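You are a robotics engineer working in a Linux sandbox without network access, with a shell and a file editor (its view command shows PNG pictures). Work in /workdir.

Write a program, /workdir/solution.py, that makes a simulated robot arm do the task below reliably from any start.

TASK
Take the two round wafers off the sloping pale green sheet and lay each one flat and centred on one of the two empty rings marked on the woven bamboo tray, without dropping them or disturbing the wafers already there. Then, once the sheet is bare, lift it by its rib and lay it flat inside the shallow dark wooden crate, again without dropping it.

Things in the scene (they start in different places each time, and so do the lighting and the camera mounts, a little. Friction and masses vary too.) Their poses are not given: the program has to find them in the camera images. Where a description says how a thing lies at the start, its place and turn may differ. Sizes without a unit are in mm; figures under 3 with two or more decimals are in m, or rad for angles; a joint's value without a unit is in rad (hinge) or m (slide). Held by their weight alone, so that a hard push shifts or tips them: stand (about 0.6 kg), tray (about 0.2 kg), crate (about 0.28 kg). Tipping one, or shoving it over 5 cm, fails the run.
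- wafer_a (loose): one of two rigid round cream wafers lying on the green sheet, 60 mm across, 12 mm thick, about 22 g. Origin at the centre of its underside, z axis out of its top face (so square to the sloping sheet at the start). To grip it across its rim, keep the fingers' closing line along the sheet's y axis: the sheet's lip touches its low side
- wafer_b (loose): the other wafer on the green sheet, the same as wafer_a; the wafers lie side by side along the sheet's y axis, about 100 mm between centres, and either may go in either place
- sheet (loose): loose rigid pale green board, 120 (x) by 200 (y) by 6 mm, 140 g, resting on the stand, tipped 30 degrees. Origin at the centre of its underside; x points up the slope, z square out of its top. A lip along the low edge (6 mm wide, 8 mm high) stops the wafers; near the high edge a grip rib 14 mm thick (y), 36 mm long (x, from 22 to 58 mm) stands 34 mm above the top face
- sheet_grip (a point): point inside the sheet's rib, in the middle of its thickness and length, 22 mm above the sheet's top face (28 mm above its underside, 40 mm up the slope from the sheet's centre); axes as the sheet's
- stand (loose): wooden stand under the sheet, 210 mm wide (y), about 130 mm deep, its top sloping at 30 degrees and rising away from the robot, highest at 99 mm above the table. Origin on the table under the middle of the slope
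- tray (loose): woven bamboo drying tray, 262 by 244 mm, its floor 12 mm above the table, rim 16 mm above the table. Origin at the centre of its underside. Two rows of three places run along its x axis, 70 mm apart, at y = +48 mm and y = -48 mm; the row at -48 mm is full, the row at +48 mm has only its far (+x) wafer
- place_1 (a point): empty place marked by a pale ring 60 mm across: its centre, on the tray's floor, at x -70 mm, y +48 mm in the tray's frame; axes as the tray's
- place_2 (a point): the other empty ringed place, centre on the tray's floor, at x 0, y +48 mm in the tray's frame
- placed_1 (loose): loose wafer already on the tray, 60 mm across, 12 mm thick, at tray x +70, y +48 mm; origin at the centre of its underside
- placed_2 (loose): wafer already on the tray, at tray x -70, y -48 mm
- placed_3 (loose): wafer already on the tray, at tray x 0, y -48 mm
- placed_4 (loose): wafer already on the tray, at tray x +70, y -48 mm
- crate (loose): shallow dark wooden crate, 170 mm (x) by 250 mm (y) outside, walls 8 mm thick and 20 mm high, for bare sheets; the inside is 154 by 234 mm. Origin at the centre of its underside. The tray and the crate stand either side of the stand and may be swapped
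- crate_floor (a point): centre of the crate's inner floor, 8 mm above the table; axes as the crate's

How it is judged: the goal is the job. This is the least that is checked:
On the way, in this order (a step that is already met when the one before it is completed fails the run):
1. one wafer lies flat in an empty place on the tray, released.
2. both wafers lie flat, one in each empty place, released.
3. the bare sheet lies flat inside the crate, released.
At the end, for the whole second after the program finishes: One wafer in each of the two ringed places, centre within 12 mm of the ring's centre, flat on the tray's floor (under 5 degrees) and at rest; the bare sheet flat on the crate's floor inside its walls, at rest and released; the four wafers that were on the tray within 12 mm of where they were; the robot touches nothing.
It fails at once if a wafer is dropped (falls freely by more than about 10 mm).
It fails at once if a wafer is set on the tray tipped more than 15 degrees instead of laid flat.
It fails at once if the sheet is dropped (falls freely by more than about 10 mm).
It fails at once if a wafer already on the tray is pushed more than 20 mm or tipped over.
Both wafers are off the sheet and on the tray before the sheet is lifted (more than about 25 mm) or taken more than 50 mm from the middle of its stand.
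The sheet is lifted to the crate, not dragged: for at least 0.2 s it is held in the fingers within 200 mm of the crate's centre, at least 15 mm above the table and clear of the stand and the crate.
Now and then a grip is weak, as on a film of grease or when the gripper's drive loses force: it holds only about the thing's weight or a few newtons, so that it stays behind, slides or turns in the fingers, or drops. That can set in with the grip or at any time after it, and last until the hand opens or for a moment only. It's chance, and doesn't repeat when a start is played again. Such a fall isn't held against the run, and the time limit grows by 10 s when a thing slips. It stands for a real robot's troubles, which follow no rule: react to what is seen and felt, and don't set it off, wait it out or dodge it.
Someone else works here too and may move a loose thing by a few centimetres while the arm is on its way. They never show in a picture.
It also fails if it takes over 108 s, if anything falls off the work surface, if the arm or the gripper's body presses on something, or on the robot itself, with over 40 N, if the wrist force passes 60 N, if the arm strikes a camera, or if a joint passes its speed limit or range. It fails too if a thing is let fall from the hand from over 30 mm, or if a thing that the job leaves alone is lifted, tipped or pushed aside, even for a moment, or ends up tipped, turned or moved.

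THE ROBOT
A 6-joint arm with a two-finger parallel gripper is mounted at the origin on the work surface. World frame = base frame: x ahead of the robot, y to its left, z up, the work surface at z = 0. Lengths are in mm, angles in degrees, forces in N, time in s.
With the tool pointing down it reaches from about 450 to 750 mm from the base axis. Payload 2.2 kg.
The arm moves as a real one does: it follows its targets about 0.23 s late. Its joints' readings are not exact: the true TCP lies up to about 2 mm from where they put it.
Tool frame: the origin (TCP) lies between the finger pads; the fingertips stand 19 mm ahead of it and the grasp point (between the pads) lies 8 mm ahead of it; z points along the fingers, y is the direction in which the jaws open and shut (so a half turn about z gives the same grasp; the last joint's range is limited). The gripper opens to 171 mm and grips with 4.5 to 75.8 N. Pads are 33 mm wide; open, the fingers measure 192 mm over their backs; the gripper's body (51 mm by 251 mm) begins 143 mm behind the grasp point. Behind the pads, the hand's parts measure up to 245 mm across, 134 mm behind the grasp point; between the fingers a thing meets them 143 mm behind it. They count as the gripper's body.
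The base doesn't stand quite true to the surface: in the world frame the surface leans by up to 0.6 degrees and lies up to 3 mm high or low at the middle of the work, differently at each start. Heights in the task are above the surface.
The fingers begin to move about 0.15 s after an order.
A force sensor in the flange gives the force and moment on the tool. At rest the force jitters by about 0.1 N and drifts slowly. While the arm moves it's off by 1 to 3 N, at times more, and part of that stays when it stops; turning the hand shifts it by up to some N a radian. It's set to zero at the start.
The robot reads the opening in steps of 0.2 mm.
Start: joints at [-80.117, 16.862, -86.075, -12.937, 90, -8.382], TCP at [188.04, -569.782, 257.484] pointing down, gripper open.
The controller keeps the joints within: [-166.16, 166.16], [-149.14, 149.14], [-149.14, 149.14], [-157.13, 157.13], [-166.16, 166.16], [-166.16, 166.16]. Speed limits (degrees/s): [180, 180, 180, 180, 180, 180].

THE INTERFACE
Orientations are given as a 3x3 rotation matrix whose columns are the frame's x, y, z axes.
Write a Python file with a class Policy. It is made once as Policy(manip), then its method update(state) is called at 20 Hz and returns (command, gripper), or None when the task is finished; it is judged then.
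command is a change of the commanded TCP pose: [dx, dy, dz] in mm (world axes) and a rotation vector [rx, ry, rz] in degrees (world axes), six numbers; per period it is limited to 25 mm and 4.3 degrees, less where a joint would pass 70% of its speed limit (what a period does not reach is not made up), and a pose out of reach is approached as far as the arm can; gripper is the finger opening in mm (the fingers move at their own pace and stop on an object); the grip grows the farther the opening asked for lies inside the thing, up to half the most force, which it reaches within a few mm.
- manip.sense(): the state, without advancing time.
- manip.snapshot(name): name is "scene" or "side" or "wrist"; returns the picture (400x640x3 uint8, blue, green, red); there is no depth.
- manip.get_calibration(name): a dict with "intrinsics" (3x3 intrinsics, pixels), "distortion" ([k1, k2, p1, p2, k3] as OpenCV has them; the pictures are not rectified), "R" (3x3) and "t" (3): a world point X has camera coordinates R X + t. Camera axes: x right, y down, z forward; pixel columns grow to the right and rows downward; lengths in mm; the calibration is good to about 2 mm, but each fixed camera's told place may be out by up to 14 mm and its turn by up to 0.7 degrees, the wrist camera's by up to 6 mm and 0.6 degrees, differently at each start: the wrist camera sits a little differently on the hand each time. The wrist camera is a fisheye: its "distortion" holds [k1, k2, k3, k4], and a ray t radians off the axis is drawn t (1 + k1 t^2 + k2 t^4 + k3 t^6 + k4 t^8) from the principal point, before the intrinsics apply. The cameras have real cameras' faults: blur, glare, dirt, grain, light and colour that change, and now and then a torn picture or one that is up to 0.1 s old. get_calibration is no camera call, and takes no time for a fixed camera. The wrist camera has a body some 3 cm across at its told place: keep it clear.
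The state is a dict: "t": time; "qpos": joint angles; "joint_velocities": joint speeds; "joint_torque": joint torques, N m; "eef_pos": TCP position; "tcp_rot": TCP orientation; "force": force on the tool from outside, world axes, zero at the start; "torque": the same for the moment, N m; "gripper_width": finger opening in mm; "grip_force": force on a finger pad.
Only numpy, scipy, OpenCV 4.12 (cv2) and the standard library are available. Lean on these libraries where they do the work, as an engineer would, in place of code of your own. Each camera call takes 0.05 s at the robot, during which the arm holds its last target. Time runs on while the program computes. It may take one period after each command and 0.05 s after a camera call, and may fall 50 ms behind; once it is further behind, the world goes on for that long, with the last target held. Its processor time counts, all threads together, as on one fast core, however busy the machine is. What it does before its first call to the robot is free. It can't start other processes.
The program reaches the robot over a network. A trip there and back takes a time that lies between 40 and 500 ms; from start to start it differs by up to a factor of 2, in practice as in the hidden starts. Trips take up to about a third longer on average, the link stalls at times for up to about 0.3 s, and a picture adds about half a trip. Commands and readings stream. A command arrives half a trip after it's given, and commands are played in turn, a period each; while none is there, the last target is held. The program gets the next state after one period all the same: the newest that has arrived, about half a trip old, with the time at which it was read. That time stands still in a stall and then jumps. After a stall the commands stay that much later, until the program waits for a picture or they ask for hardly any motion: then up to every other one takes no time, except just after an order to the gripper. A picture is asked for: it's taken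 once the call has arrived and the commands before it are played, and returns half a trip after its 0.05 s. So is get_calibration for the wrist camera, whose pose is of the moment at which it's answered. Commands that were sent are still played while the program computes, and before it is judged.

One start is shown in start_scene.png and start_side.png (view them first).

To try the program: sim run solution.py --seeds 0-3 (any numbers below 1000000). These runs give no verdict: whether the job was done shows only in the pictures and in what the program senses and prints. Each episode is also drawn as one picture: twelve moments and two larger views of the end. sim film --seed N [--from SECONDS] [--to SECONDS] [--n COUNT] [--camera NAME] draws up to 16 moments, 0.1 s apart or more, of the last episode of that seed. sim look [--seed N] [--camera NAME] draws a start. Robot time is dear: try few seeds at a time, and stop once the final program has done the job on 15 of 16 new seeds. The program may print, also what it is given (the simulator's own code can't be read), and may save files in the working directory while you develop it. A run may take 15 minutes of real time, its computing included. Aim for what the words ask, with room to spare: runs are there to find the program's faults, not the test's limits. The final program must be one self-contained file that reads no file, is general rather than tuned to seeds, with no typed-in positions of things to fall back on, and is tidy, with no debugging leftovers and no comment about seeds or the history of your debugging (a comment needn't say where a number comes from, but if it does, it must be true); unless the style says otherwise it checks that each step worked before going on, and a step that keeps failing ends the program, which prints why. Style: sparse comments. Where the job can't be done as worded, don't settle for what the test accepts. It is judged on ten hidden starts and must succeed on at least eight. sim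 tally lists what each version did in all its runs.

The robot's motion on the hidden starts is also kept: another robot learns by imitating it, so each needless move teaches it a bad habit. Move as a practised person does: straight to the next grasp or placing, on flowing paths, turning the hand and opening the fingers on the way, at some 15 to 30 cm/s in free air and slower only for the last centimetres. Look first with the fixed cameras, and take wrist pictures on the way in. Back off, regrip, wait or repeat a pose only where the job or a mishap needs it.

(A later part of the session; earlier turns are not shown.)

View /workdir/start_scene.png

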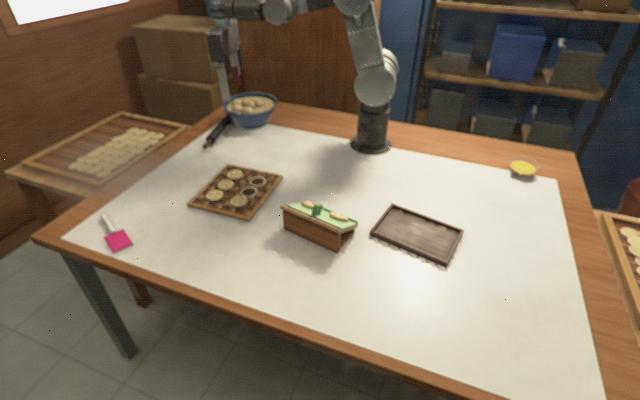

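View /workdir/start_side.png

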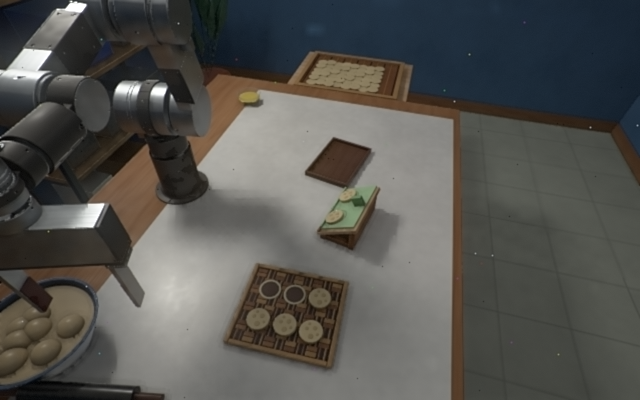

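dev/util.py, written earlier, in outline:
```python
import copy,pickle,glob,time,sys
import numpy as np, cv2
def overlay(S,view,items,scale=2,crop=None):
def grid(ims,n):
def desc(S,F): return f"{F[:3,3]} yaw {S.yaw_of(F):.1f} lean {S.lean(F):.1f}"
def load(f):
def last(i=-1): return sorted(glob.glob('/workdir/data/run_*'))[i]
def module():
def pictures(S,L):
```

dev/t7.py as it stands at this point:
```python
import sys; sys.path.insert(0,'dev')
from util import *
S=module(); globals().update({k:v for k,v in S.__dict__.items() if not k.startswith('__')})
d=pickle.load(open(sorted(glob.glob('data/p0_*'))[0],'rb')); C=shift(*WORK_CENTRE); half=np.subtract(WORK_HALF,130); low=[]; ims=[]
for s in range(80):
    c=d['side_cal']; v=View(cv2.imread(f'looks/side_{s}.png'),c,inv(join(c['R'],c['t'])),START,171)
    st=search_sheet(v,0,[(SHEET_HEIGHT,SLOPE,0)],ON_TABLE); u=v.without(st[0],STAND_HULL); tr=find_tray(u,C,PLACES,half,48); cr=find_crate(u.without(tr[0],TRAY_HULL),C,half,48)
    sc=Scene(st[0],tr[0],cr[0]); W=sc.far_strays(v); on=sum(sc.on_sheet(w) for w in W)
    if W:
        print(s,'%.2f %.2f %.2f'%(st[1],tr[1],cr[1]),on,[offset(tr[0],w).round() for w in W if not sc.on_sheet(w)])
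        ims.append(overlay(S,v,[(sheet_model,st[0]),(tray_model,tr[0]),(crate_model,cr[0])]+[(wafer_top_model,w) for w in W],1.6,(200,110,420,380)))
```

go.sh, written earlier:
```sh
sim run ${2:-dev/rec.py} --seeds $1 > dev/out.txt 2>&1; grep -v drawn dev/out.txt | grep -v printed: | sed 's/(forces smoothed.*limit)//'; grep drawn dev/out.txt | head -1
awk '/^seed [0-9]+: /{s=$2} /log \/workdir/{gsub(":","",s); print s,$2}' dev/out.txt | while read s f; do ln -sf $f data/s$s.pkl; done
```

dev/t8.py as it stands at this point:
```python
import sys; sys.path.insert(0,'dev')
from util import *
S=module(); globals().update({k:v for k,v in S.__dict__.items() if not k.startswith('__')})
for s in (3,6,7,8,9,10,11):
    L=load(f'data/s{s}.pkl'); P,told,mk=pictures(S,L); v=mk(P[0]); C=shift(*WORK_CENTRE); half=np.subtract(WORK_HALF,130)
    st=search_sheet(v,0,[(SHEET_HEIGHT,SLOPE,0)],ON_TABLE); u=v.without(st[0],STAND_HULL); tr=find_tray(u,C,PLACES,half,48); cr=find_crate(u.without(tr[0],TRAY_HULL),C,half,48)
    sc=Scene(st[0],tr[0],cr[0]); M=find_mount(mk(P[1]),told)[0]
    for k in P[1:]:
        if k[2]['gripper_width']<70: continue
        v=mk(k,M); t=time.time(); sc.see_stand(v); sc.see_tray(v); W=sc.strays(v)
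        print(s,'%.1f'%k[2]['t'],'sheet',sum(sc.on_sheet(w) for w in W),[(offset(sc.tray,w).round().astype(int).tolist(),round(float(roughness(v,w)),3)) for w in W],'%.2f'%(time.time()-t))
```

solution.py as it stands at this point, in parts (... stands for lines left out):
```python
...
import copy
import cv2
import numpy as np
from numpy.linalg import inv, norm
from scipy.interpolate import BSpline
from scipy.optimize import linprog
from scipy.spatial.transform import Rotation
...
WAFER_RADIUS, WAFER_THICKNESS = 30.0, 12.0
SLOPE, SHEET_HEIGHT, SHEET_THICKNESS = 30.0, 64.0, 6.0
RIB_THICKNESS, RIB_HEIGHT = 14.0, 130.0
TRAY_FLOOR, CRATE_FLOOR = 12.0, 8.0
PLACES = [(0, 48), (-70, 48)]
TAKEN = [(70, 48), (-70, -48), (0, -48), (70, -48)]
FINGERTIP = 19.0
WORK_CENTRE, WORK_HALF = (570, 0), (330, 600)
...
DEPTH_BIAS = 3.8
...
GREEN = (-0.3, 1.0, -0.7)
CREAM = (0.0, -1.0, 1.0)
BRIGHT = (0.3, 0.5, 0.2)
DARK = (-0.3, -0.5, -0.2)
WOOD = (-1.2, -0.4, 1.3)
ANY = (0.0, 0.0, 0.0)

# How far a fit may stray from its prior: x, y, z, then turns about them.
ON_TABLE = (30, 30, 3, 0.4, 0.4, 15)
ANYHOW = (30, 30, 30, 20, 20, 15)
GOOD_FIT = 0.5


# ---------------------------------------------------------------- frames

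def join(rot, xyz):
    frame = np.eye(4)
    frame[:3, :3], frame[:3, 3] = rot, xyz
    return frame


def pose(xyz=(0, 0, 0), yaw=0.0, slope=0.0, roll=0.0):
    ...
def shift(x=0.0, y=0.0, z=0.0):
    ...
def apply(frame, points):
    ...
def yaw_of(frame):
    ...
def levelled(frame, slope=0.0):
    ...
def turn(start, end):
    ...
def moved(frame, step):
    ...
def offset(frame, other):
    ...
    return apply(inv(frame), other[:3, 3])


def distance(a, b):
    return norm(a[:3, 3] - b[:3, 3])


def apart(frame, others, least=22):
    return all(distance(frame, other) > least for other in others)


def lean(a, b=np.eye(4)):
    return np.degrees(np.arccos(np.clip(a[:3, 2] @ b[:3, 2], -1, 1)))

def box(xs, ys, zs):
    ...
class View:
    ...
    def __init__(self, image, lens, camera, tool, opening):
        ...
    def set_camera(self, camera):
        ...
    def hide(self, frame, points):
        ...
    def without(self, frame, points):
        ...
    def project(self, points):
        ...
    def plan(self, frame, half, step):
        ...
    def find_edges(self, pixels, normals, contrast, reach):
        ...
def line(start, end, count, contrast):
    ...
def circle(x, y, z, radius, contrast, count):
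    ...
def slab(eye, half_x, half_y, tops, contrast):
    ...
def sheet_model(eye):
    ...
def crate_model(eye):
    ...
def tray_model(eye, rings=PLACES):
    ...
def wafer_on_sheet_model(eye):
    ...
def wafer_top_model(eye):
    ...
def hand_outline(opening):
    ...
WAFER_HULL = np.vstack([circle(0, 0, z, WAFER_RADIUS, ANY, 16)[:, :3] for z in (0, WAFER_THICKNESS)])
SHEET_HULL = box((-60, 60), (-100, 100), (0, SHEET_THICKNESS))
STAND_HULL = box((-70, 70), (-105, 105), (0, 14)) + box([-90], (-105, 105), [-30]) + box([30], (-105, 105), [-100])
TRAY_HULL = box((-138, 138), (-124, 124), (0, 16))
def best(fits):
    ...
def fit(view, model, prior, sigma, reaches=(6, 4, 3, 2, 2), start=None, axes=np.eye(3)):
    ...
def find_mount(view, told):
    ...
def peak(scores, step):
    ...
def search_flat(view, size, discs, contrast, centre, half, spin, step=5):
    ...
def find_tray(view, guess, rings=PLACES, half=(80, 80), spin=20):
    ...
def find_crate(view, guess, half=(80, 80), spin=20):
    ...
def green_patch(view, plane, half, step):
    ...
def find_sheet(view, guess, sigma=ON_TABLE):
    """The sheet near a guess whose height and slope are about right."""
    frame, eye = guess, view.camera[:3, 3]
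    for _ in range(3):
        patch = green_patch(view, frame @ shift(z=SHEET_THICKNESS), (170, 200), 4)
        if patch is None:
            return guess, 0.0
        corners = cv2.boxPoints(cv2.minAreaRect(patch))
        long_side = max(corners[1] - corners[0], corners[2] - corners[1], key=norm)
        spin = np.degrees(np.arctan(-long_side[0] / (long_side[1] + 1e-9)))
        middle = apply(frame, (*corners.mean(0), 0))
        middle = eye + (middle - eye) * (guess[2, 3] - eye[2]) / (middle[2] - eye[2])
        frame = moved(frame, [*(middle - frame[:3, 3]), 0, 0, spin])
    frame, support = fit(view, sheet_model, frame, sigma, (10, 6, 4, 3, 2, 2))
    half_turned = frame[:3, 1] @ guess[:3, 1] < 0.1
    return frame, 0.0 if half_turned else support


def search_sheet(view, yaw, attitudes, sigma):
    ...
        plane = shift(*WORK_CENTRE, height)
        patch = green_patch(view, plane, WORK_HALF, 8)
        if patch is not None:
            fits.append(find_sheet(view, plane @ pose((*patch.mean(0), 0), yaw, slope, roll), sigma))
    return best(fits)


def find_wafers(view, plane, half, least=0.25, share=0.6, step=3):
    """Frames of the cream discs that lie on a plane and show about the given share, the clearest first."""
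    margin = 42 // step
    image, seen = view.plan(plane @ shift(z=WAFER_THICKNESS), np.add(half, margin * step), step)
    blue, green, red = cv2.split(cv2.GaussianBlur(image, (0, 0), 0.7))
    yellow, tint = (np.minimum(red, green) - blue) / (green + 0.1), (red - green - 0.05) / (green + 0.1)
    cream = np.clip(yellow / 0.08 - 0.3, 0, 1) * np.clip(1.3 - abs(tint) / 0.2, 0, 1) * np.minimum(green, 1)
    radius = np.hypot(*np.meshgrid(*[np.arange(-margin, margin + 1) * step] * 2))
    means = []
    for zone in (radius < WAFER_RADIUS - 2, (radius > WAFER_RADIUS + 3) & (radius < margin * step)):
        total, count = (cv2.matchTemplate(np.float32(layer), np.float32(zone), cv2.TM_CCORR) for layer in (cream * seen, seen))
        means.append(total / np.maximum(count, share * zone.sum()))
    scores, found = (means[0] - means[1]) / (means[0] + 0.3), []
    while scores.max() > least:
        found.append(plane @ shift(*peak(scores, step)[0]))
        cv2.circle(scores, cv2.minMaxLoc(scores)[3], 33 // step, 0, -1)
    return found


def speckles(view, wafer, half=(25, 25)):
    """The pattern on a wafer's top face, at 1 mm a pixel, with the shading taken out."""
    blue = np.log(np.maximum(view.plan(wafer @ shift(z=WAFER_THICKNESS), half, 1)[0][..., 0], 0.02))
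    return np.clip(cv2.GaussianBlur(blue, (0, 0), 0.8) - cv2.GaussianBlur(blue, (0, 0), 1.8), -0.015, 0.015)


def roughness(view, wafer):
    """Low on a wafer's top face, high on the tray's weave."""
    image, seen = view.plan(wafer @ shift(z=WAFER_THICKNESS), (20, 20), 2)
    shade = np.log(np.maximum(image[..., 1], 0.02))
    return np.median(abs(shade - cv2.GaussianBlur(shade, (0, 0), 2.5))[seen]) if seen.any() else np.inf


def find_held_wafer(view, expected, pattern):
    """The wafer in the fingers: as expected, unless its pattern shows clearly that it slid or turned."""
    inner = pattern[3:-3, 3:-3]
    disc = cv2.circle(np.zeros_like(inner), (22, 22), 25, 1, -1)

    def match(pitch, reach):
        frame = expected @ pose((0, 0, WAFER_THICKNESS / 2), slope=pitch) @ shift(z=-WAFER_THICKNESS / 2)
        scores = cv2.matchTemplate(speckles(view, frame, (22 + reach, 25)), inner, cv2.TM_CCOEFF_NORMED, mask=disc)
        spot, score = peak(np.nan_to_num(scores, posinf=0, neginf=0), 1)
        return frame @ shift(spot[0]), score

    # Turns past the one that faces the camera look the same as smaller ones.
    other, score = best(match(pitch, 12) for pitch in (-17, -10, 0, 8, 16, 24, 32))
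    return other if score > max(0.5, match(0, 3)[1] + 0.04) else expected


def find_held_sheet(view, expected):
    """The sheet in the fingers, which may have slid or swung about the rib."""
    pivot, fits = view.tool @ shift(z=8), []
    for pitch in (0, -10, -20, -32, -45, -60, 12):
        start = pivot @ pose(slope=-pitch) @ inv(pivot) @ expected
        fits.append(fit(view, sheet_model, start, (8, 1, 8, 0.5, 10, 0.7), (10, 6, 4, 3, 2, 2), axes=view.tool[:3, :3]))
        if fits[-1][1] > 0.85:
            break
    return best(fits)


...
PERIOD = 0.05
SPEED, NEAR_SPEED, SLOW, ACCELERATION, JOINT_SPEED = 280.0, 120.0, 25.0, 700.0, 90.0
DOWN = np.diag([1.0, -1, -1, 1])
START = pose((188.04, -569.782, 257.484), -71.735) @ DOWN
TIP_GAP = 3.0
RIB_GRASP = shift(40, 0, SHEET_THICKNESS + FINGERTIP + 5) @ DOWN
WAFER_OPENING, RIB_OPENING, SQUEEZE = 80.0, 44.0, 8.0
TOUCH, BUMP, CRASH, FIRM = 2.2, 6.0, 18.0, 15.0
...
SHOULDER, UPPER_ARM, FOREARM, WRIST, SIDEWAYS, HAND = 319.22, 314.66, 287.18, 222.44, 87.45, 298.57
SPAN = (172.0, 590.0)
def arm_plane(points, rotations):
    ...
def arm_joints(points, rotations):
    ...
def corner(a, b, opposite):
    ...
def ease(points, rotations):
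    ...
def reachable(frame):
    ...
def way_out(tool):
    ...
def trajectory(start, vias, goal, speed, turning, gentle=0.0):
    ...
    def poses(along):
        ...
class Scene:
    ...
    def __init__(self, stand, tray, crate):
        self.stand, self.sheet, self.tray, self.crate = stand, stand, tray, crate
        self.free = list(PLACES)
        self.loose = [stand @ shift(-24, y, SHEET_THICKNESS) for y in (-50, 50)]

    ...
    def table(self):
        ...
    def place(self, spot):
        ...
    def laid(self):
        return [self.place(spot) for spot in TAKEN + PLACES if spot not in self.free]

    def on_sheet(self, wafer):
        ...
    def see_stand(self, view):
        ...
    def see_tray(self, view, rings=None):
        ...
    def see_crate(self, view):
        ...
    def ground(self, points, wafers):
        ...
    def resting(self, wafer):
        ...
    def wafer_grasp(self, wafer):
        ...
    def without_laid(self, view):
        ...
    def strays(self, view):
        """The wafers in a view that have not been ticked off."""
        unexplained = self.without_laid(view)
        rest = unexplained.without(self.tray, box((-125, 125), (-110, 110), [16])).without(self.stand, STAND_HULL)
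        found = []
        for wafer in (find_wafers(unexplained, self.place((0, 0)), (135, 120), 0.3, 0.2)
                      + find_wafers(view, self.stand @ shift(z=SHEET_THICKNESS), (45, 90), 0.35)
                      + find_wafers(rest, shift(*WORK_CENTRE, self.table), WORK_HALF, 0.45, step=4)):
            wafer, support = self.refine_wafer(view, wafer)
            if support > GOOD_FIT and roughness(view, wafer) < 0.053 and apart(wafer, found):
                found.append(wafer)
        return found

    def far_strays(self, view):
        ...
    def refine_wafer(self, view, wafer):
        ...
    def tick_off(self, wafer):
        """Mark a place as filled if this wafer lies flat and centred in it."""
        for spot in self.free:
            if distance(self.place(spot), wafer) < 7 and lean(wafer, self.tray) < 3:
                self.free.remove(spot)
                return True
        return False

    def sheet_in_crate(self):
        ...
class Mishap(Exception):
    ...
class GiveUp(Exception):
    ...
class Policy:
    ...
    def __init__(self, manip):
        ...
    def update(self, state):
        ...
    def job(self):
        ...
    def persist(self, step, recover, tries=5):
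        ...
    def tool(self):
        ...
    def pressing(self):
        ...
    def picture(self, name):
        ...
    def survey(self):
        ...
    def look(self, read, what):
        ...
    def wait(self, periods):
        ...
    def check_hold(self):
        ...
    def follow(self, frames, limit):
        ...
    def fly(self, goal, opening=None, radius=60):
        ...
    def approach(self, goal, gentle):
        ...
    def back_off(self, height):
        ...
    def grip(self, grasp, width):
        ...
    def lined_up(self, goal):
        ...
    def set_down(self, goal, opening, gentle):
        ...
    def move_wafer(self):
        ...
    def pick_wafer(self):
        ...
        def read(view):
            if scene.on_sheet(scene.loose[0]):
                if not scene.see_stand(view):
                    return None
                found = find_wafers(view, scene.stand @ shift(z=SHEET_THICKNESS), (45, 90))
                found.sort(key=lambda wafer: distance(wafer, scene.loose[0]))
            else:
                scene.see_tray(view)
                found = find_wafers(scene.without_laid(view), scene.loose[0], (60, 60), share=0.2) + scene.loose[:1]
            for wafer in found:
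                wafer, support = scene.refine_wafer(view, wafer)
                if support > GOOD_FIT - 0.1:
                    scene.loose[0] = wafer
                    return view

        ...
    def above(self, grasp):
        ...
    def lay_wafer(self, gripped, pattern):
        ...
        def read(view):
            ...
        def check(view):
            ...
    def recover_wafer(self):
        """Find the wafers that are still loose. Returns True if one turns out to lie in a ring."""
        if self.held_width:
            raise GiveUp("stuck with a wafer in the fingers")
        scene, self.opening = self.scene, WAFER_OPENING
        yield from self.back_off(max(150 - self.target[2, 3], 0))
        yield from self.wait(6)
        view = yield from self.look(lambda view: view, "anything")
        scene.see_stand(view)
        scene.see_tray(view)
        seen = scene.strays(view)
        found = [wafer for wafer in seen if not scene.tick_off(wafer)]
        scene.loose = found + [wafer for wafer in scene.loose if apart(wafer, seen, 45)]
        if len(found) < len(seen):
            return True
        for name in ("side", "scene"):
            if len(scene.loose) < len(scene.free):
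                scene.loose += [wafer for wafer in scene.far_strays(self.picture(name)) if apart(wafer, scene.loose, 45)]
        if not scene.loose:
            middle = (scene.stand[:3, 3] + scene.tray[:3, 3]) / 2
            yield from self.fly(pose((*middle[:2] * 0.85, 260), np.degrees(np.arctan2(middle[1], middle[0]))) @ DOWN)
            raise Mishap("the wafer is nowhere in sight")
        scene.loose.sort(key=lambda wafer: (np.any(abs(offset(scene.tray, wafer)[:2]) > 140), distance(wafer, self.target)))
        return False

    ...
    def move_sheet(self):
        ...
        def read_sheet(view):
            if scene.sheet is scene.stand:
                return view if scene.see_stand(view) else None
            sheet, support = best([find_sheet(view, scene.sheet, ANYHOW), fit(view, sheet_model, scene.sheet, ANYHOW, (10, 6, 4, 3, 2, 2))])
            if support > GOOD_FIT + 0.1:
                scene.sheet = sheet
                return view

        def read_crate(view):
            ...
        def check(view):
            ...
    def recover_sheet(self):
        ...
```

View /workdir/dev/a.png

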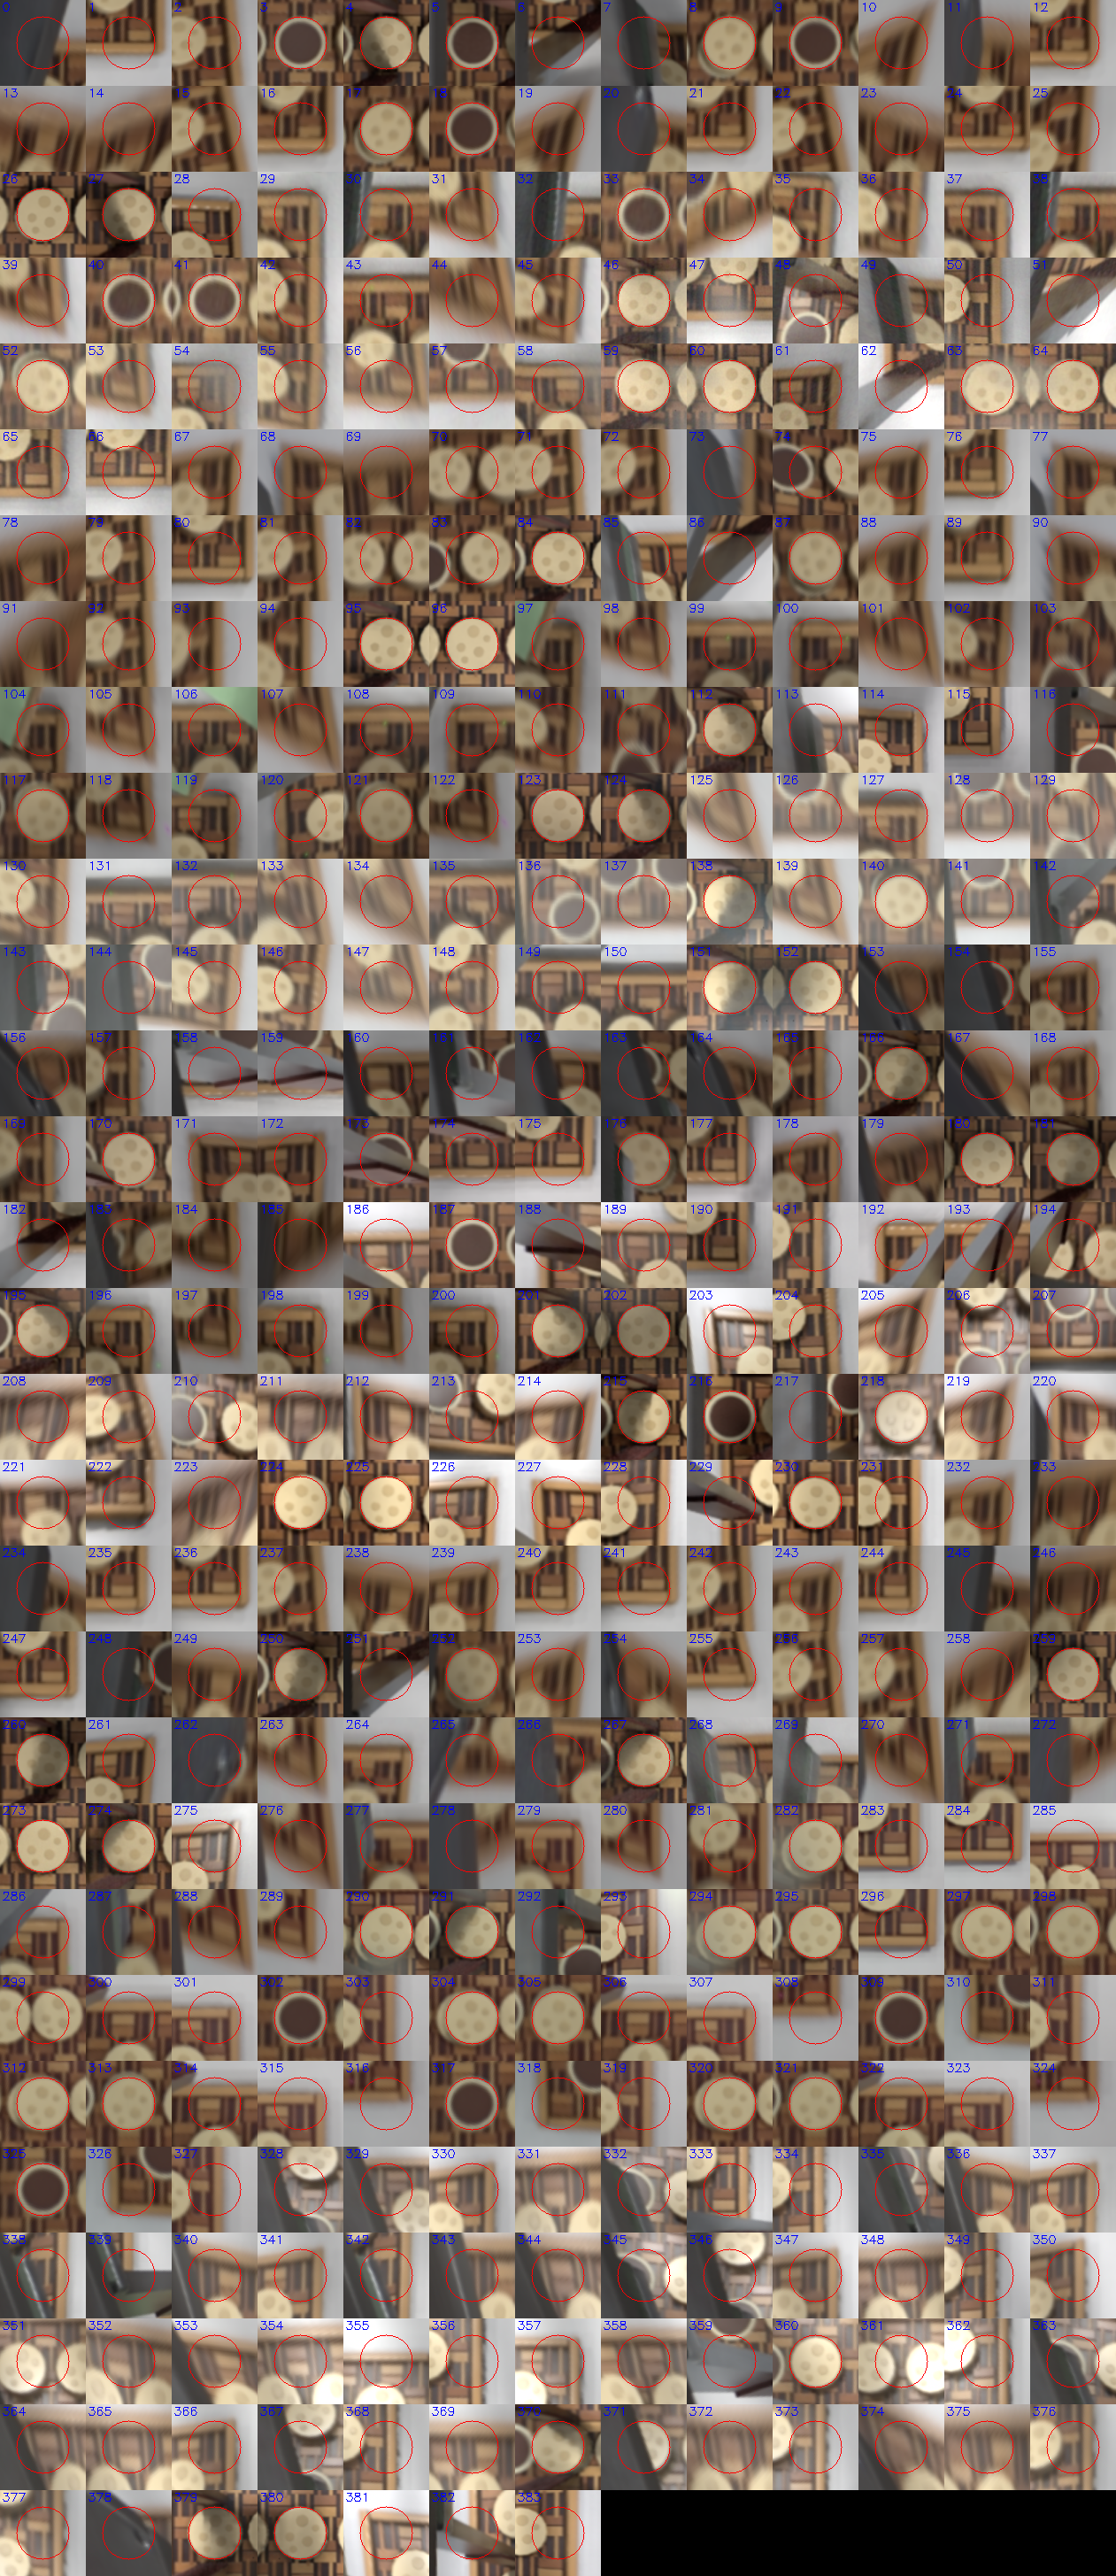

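```bash
cd /workdir && python3 - <<'E'
s=open('solution.py').read()
s=s.replace('''def find_wafers(view, plane, half, least''','''def hues(image):
    """How yellow and how red each pixel is."""
    blue, green, red = np.moveaxis(image, -1, 0)
    return (np.minimum(red, green) - blue) / (green + 0.1), (red - green - 0.05) / (green + 0.1)


def find_wafers(view, plane, half, least''')
s=s.replace('''    blue, green, red = cv2.split(cv2.GaussianBlur(image, (0, 0), 0.7))
    yellow, tint = (np.minimum(red, green) - blue) / (green + 0.1), (red - green - 0.05) / (green + 0.1)
    cream = np.clip(yellow / 0.08 - 0.3, 0, 1) * np.clip(1.3 - abs(tint) / 0.2, 0, 1) * np.minimum(green, 1)
''','''    image = cv2.GaussianBlur(image, (0, 0), 0.7)
    yellow, red = hues(image)
    cream = np.clip(yellow / 0.08 - 0.3, 0, 1) * np.clip(1.3 - abs(red) / 0.2, 0, 1) * np.minimum(image[..., 1], 1)
''')
a=s.index('def roughness'); b=s.index('def find_held_wafer')
s=s[:a]+'''def is_cream(view, wafer):
    """Whether what shows of a wafer's top face has a wafer's colour, not the weave's or an empty ring's."""
    image, seen = view.plan(wafer @ shift(z=WAFER_THICKNESS), (26, 26), 2)
    face = image[seen & (np.hypot(*np.mgrid[-26:27:2, -26:27:2]) <= 26)]
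    if len(face) < 20:
        return False
    yellow, red = np.median(hues(face), axis=1)
    return yellow > 0.09 and yellow - 2 * red > 0.05


def is_smooth(view, wafer):
    image, seen = view.plan(wafer @ shift(z=WAFER_THICKNESS), (20, 20), 2)
    shade = np.log(np.maximum(image[..., 1], 0.02))
    return seen.any() and np.median(abs(shade - cv2.GaussianBlur(shade, (0, 0), 2.5))[seen]) < 0.055


'''+s[b:]
s=s.replace('''            if support > GOOD_FIT and roughness(view, wafer) < 0.053 and apart(wafer, found):
''','''            if support > GOOD_FIT and is_smooth(view, wafer) and is_cream(unexplained, wafer) and apart(wafer, found):
''')
s=s.replace('''                if support > GOOD_FIT - 0.1:
                    scene.loose[0] = wafer''','''                if support > GOOD_FIT - 0.1 and (scene.on_sheet(wafer) or is_cream(view, wafer)):
                    scene.loose[0] = wafer''')
open('solution.py','w').write(s)
E
cat > dev/t8.py <<'E'
import sys; sys.path.insert(0,'dev')
from util import *
S=module(); globals().update({k:v for k,v in S.__dict__.items() if not k.startswith('__')})
def col(view,wafer):
    image, seen = view.plan(wafer @ shift(z=WAFER_THICKNESS), (26, 26), 2)
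    face = image[seen & (np.hypot(*np.mgrid[-26:27:2, -26:27:2]) <= 26)]
    if not len(face): return '-'
    y,r=np.median(hues(face),axis=1); return '%d %.2f %.2f'%(len(face),y,y-2*r)
real=S.is_cream
for s in (3,6,7,8,9,10,11,12,13,14,15,16):
    L=load(f'data/s{s}.pkl'); P,told,mk=pictures(S,L); v=mk(P[0]); C=shift(*WORK_CENTRE); half=np.subtract(WORK_HALF,130)
    st=search_sheet(v,0,[(SHEET_HEIGHT,SLOPE,0)],ON_TABLE); u=v.without(st[0],STAND_HULL); tr=find_tray(u,C,PLACES,half,48); cr=find_crate(u.without(tr[0],TRAY_HULL),C,half,48)
    sc=Scene(st[0],tr[0],cr[0]); M=find_mount(mk(P[1]),told)[0]
    for k in P[1:]:
        if k[2]['gripper_width']<70 or k[0]!='wrist': continue
        v=mk(k,M); sc.see_stand(v); sc.see_tray(v); S.is_cream=lambda *a:True; W=sc.strays(v); u=sc.without_laid(v)
        print(s,'%.1f'%k[2]['t'],' | '.join('%s%s %s'%('' if real(u,w) else 'REJ ','sheet' if sc.on_sheet(w) else offset(sc.tray,w).round().astype(int).tolist(),col(u,w)) for w in W))
E
python3 dev/t8.py; python3 dev/t7.py
```

```text
3 3.9 sheet 371 0.19 0.14 | sheet 529 0.19 0.14
3 10.8 [4, 46, 12] 529 0.18 0.12
3 13.4 [3, 49, 12] 529 0.20 0.13 | REJ [-72, 59, 12] 529 0.10 -0.15 | sheet 529 0.20 0.14
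3 13.8 [3, 49, 12] 529 0.20 0.12 | REJ [-72, 59, 12] 529 0.10 -0.16 | sheet 529 0.20 0.14
3 20.5 [4, 46, 12] 529 0.18 0.12 | [-65, 46, 12] 529 0.18 0.12
6 4.1 sheet 529 0.14 0.15
6 4.5 sheet 528 0.14 0.13
6 11.2 [5, 49, 12] 529 0.17 0.10 | sheet 529 0.17 0.12
6 13.9 [6, 48, 12] 529 0.18 0.10 | sheet 529 0.14 0.14
6 20.4 [-62, 51, 12] 529 0.17 0.08 | [5, 50, 12] 529 0.18 0.09
6 22.2 [-67, 48, 12] 529 0.16 0.09 | [5, 50, 12] 529 0.18 0.11
7 3.9 sheet 391 0.17 0.14 | sheet 529 0.17 0.15
7 4.2 sheet 389 0.17 0.15 | sheet 529 0.17 0.16
7 10.3 [3, 45, 12] 529 0.18 0.11
7 13.3 [3, 48, 12] 529 0.18 0.13 | sheet 529 0.17 0.16
7 20.3 [-65, 46, 12] 529 0.19 0.12 | [2, 45, 12] 529 0.18 0.11
8 4.0 sheet 494 0.19 0.12 | sheet 529 0.18 0.11
8 4.4 sheet 494 0.20 0.11 | sheet 529 0.19 0.11
8 11.0 [4, 50, 12] 529 0.17 0.10 | sheet 529 0.10 0.08
8 13.5 [3, 49, 12] 529 0.19 0.13 | sheet 529 0.19 0.11
8 13.7 [3, 49, 12] 529 0.18 0.13 | sheet 529 0.18 0.11
8 20.1 [3, 50, 12] 529 0.17 0.08 | [-68, 49, 12] 529 0.17 0.10
9 3.9 REJ [13, 78, 12] 529 0.10 0.03 | sheet 367 0.16 0.12 | sheet 529 0.18 0.14
9 11.1 [4, 48, 12] 529 0.13 0.14 | sheet 529 0.18 0.14
9 13.8 REJ [98, 71, 21] 521 0.13 -0.01 | [2, 47, 12] 529 0.15 0.12 | sheet 529 0.18 0.15
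9 21.2 [-65, 48, 12] 529 0.16 0.12 | [2, 48, 12] 529 0.16 0.13
10 4.2 sheet 253 0.12 0.11 | sheet 440 0.18 0.10
10 8.1 sheet 529 0.14 0.09 | sheet 529 0.16 0.10
10 9.9 sheet 450 0.14 0.11 | sheet 529 0.17 0.10
10 15.8 [-1, 46, 12] 529 0.18 0.15 | sheet 529 0.18 0.12
10 18.7 REJ [-82, -72, 23] 422 0.18 -0.07 | sheet 529 0.17 0.10
10 23.0 [-1, 48, 12] 495 0.17 0.10 | [104, 251, -1] 529 0.18 0.09
10 24.8 [1, 49, 12] 417 0.17 0.11 | [106, 253, 1] 529 0.17 0.07
10 31.0 [0, 46, 12] 529 0.17 0.12 | [-69, 46, 12] 529 0.17 0.16
11 3.6 sheet 529 0.19 0.10 | sheet 477 0.19 0.10
11 8.7 sheet 529 0.17 0.09 | [32, -155, 3] 529 0.17 0.09
11 11.3 sheet 529 0.18 0.08 | [30, -158, 4] 529 0.18 0.09
11 17.3 [0, 49, 12] 529 0.17 0.11 | sheet 529 0.16 0.09
11 20.0 sheet 529 0.19 0.11
11 20.3 sheet 529 0.19 0.10
11 23.6 sheet 529 0.19 0.10
11 24.7 sheet 529 0.19 0.10
11 31.1 [-71, 48, 12] 529 0.18 0.13 | [0, 49, 12] 529 0.18 0.15
12 4.2 sheet 461 0.20 0.14 | sheet 529 0.20 0.14
12 11.4 [2, 46, 12] 529 0.20 0.13
12 14.1 [0, 46, 12] 529 0.11 0.08 | sheet 529 0.20 0.13
12 20.2 [-73, 50, 12] 529 0.20 0.10 | [1, 46, 12] 529 0.20 0.10
13 4.2 sheet 366 0.19 0.12 | sheet 529 0.19 0.13
13 7.5 sheet 529 0.19 0.13 | sheet 529 0.19 0.13
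13 8.7 sheet 420 0.19 0.12 | sheet 529 0.19 0.13
13 14.9 [1, 47, 12] 529 0.18 0.16 | sheet 529 0.13 0.11
13 17.6 [0, 49, 12] 529 0.19 0.15 | sheet 529 0.19 0.14
13 24.3 [0, 47, 12] 529 0.18 0.13 | [-69, 47, 12] 529 0.18 0.16
14 3.8 sheet 529 0.19 0.14 | sheet 516 0.19 0.15
14 13.1 [-1, 48, 12] 529 0.19 0.12 | sheet 529 0.18 0.13
14 16.1 sheet 529 0.19 0.14
14 22.6 [-1, 48, 12] 529 0.19 0.12 | [-69, 49, 12] 529 0.19 0.12
15 4.2 sheet 529 0.18 0.19 | sheet 363 0.18 0.18
15 10.9 [11, -52, 24] 56 0.17 0.15 | sheet 529 0.18 0.18
15 14.3 sheet 529 0.18 0.19
15 21.1 [12, -52, 24] 72 0.18 0.16 | [2, 49, 12] 529 0.18 0.18
15 22.9 [11, -52, 24] 54 0.18 0.15 | [2, 48, 12] 529 0.18 0.17
15 26.5 [12, -54, 24] 24 0.18 0.16 | [2, 47, 12] 529 0.19 0.17 | [54, -52, 24] 69 0.18 0.12
15 28.7 [12, -54, 24] 24 0.18 0.15 | [2, 47, 12] 529 0.19 0.17
15 30.8 [12, -54, 24] 23 0.18 0.15 | [2, 47, 12] 529 0.19 0.17
15 32.9 [12, -54, 24] 23 0.18 0.15 | [2, 47, 12] 529 0.19 0.17
16 3.9 sheet 354 0.19 0.12 | sheet 529 0.19 0.12
16 8.4 sheet 529 0.19 0.14
16 8.6 sheet 529 0.19 0.13
16 10.7 sheet 342 0.18 0.14 | sheet 529 0.19 0.13
16 14.0 sheet 529 0.19 0.13 | sheet 529 0.19 0.14
16 15.8 sheet 332 0.19 0.14 | sheet 529 0.19 0.13
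16 23.7 [-2, 45, 12] 529 0.17 0.13
16 26.4 [-2, 46, 12] 124 0.11 0.10 | REJ [34, -72, 23] 514 0.11 -0.07 | sheet 529 0.19 0.13
16 33.2 [-69, 47, 12] 529 0.17 0.13 | [-2, 46, 12] 529 0.17 0.12
```

```bash
cd /workdir && python3 - <<'E'
s=open('solution.py').read()
def rep(a,b):
    global s
    assert s.count(a)==1,a
    s=s.replace(a,b)
rep('< 0.055','< 0.053')
rep('''            if support > GOOD_FIT and is_smooth(view, wafer) and is_cream(unexplained, wafer) and apart(wafer, found):
''','''            if support > GOOD_FIT and apart(wafer, found) and is_smooth(view, wafer) and is_cream(unexplained, wafer):
''')
rep('def apart(frame, others, least=22):\n    return all(distance(frame, other) > least for','def apart(wafer, others):\n    return all(distance(wafer, other) > 1.5 * WAFER_RADIUS for')
rep('apart(wafer, seen, 45)','apart(wafer, seen)'); rep('apart(wafer, scene.loose, 45)','apart(wafer, scene.loose)')
rep('''        self.free = list(PLACES)
''','''        self.free, self.on_tray = list(PLACES), [shift(*spot, TRAY_FLOOR) for spot in TAKEN]
''')
rep('[self.place(spot) for spot in TAKEN + PLACES if spot not in self.free]','[self.tray @ wafer for wafer in self.on_tray]')
rep('''                self.free.remove(spot)
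''','''                self.free.remove(spot)
                self.on_tray.append(inv(self.tray) @ wafer)
''')
rep('''            sheet, support = best([find_sheet(view, scene.sheet, ANYHOW), fit(view, sheet_model, scene.sheet, ANYHOW, (10, 6, 4, 3, 2, 2))])
''','''            sheet, support = best([find_sheet(view, scene.sheet, ANYHOW), fit(view, sheet_model, scene.sheet, ANYHOW, WIDE)])
''')
s=s.replace('(10, 6, 4, 3, 2, 2)','WIDE')
rep('''GOOD_FIT = 0.5
''','''GOOD_FIT = 0.5

# Pixels to search either side of an outline, pass by pass, from a rough start.
WIDE = (10, 6, 4, 3, 2, 2)
''')
open('solution.py','w').write(s)
E
awk 'length>125{print FILENAME": "FNR": "length}' solution.py; python3 -m pyflakes solution.py 2>&1 | head; for n in $(grep -oE '^[A-Z_, ]+ =' solution.py | tr -d '=,' ); do c=$(grep -cw $n solution.py); [ $c -lt 2 ] && echo unused $n; done; for n in $(grep -oE 'def \w+' solution.py | cut -d' ' -f2); do c=$(grep -cw $n solution.py); [ $c -lt 2 ] && echo unused $n; done
bash dev/go.sh 15 dev/inj_e.py
```

```text
solution.py: 294: 129
solution.py: 395: 127
solution.py: 1065: 127
unused update
seed 15: ran (49.67 s, 1.2 s of it while the program computed)
  peaks : {'wrist_N': 5.29, 'joint_speed': 0.45}
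    log /workdir/data/run_1799222241.89_2c08.pkl
    inject 7.5 (1, 345, 3, 6)
    9.2 s: it slipped out of the fingers
    inject 24.1 (3, 300, 3, 6)
    24.9 s: it slipped out of the fingers
    inject 39.4 (5, 110, 4, 6)
    40.3 s: it slipped out of the fingers
    42.5 s: the sheet is nowhere in sight
    44.4 s: the sheet is nowhere in sight
    46.3 s: the sheet is nowhere in sight
    48.2 s: the sheet is nowhere in sight
    stopped: move_sheet failed 5 times
1 run
seed 15 drawn, picture: /workdir/pics/film_23_15.png
```

View /workdir/pics/film_23_15.png

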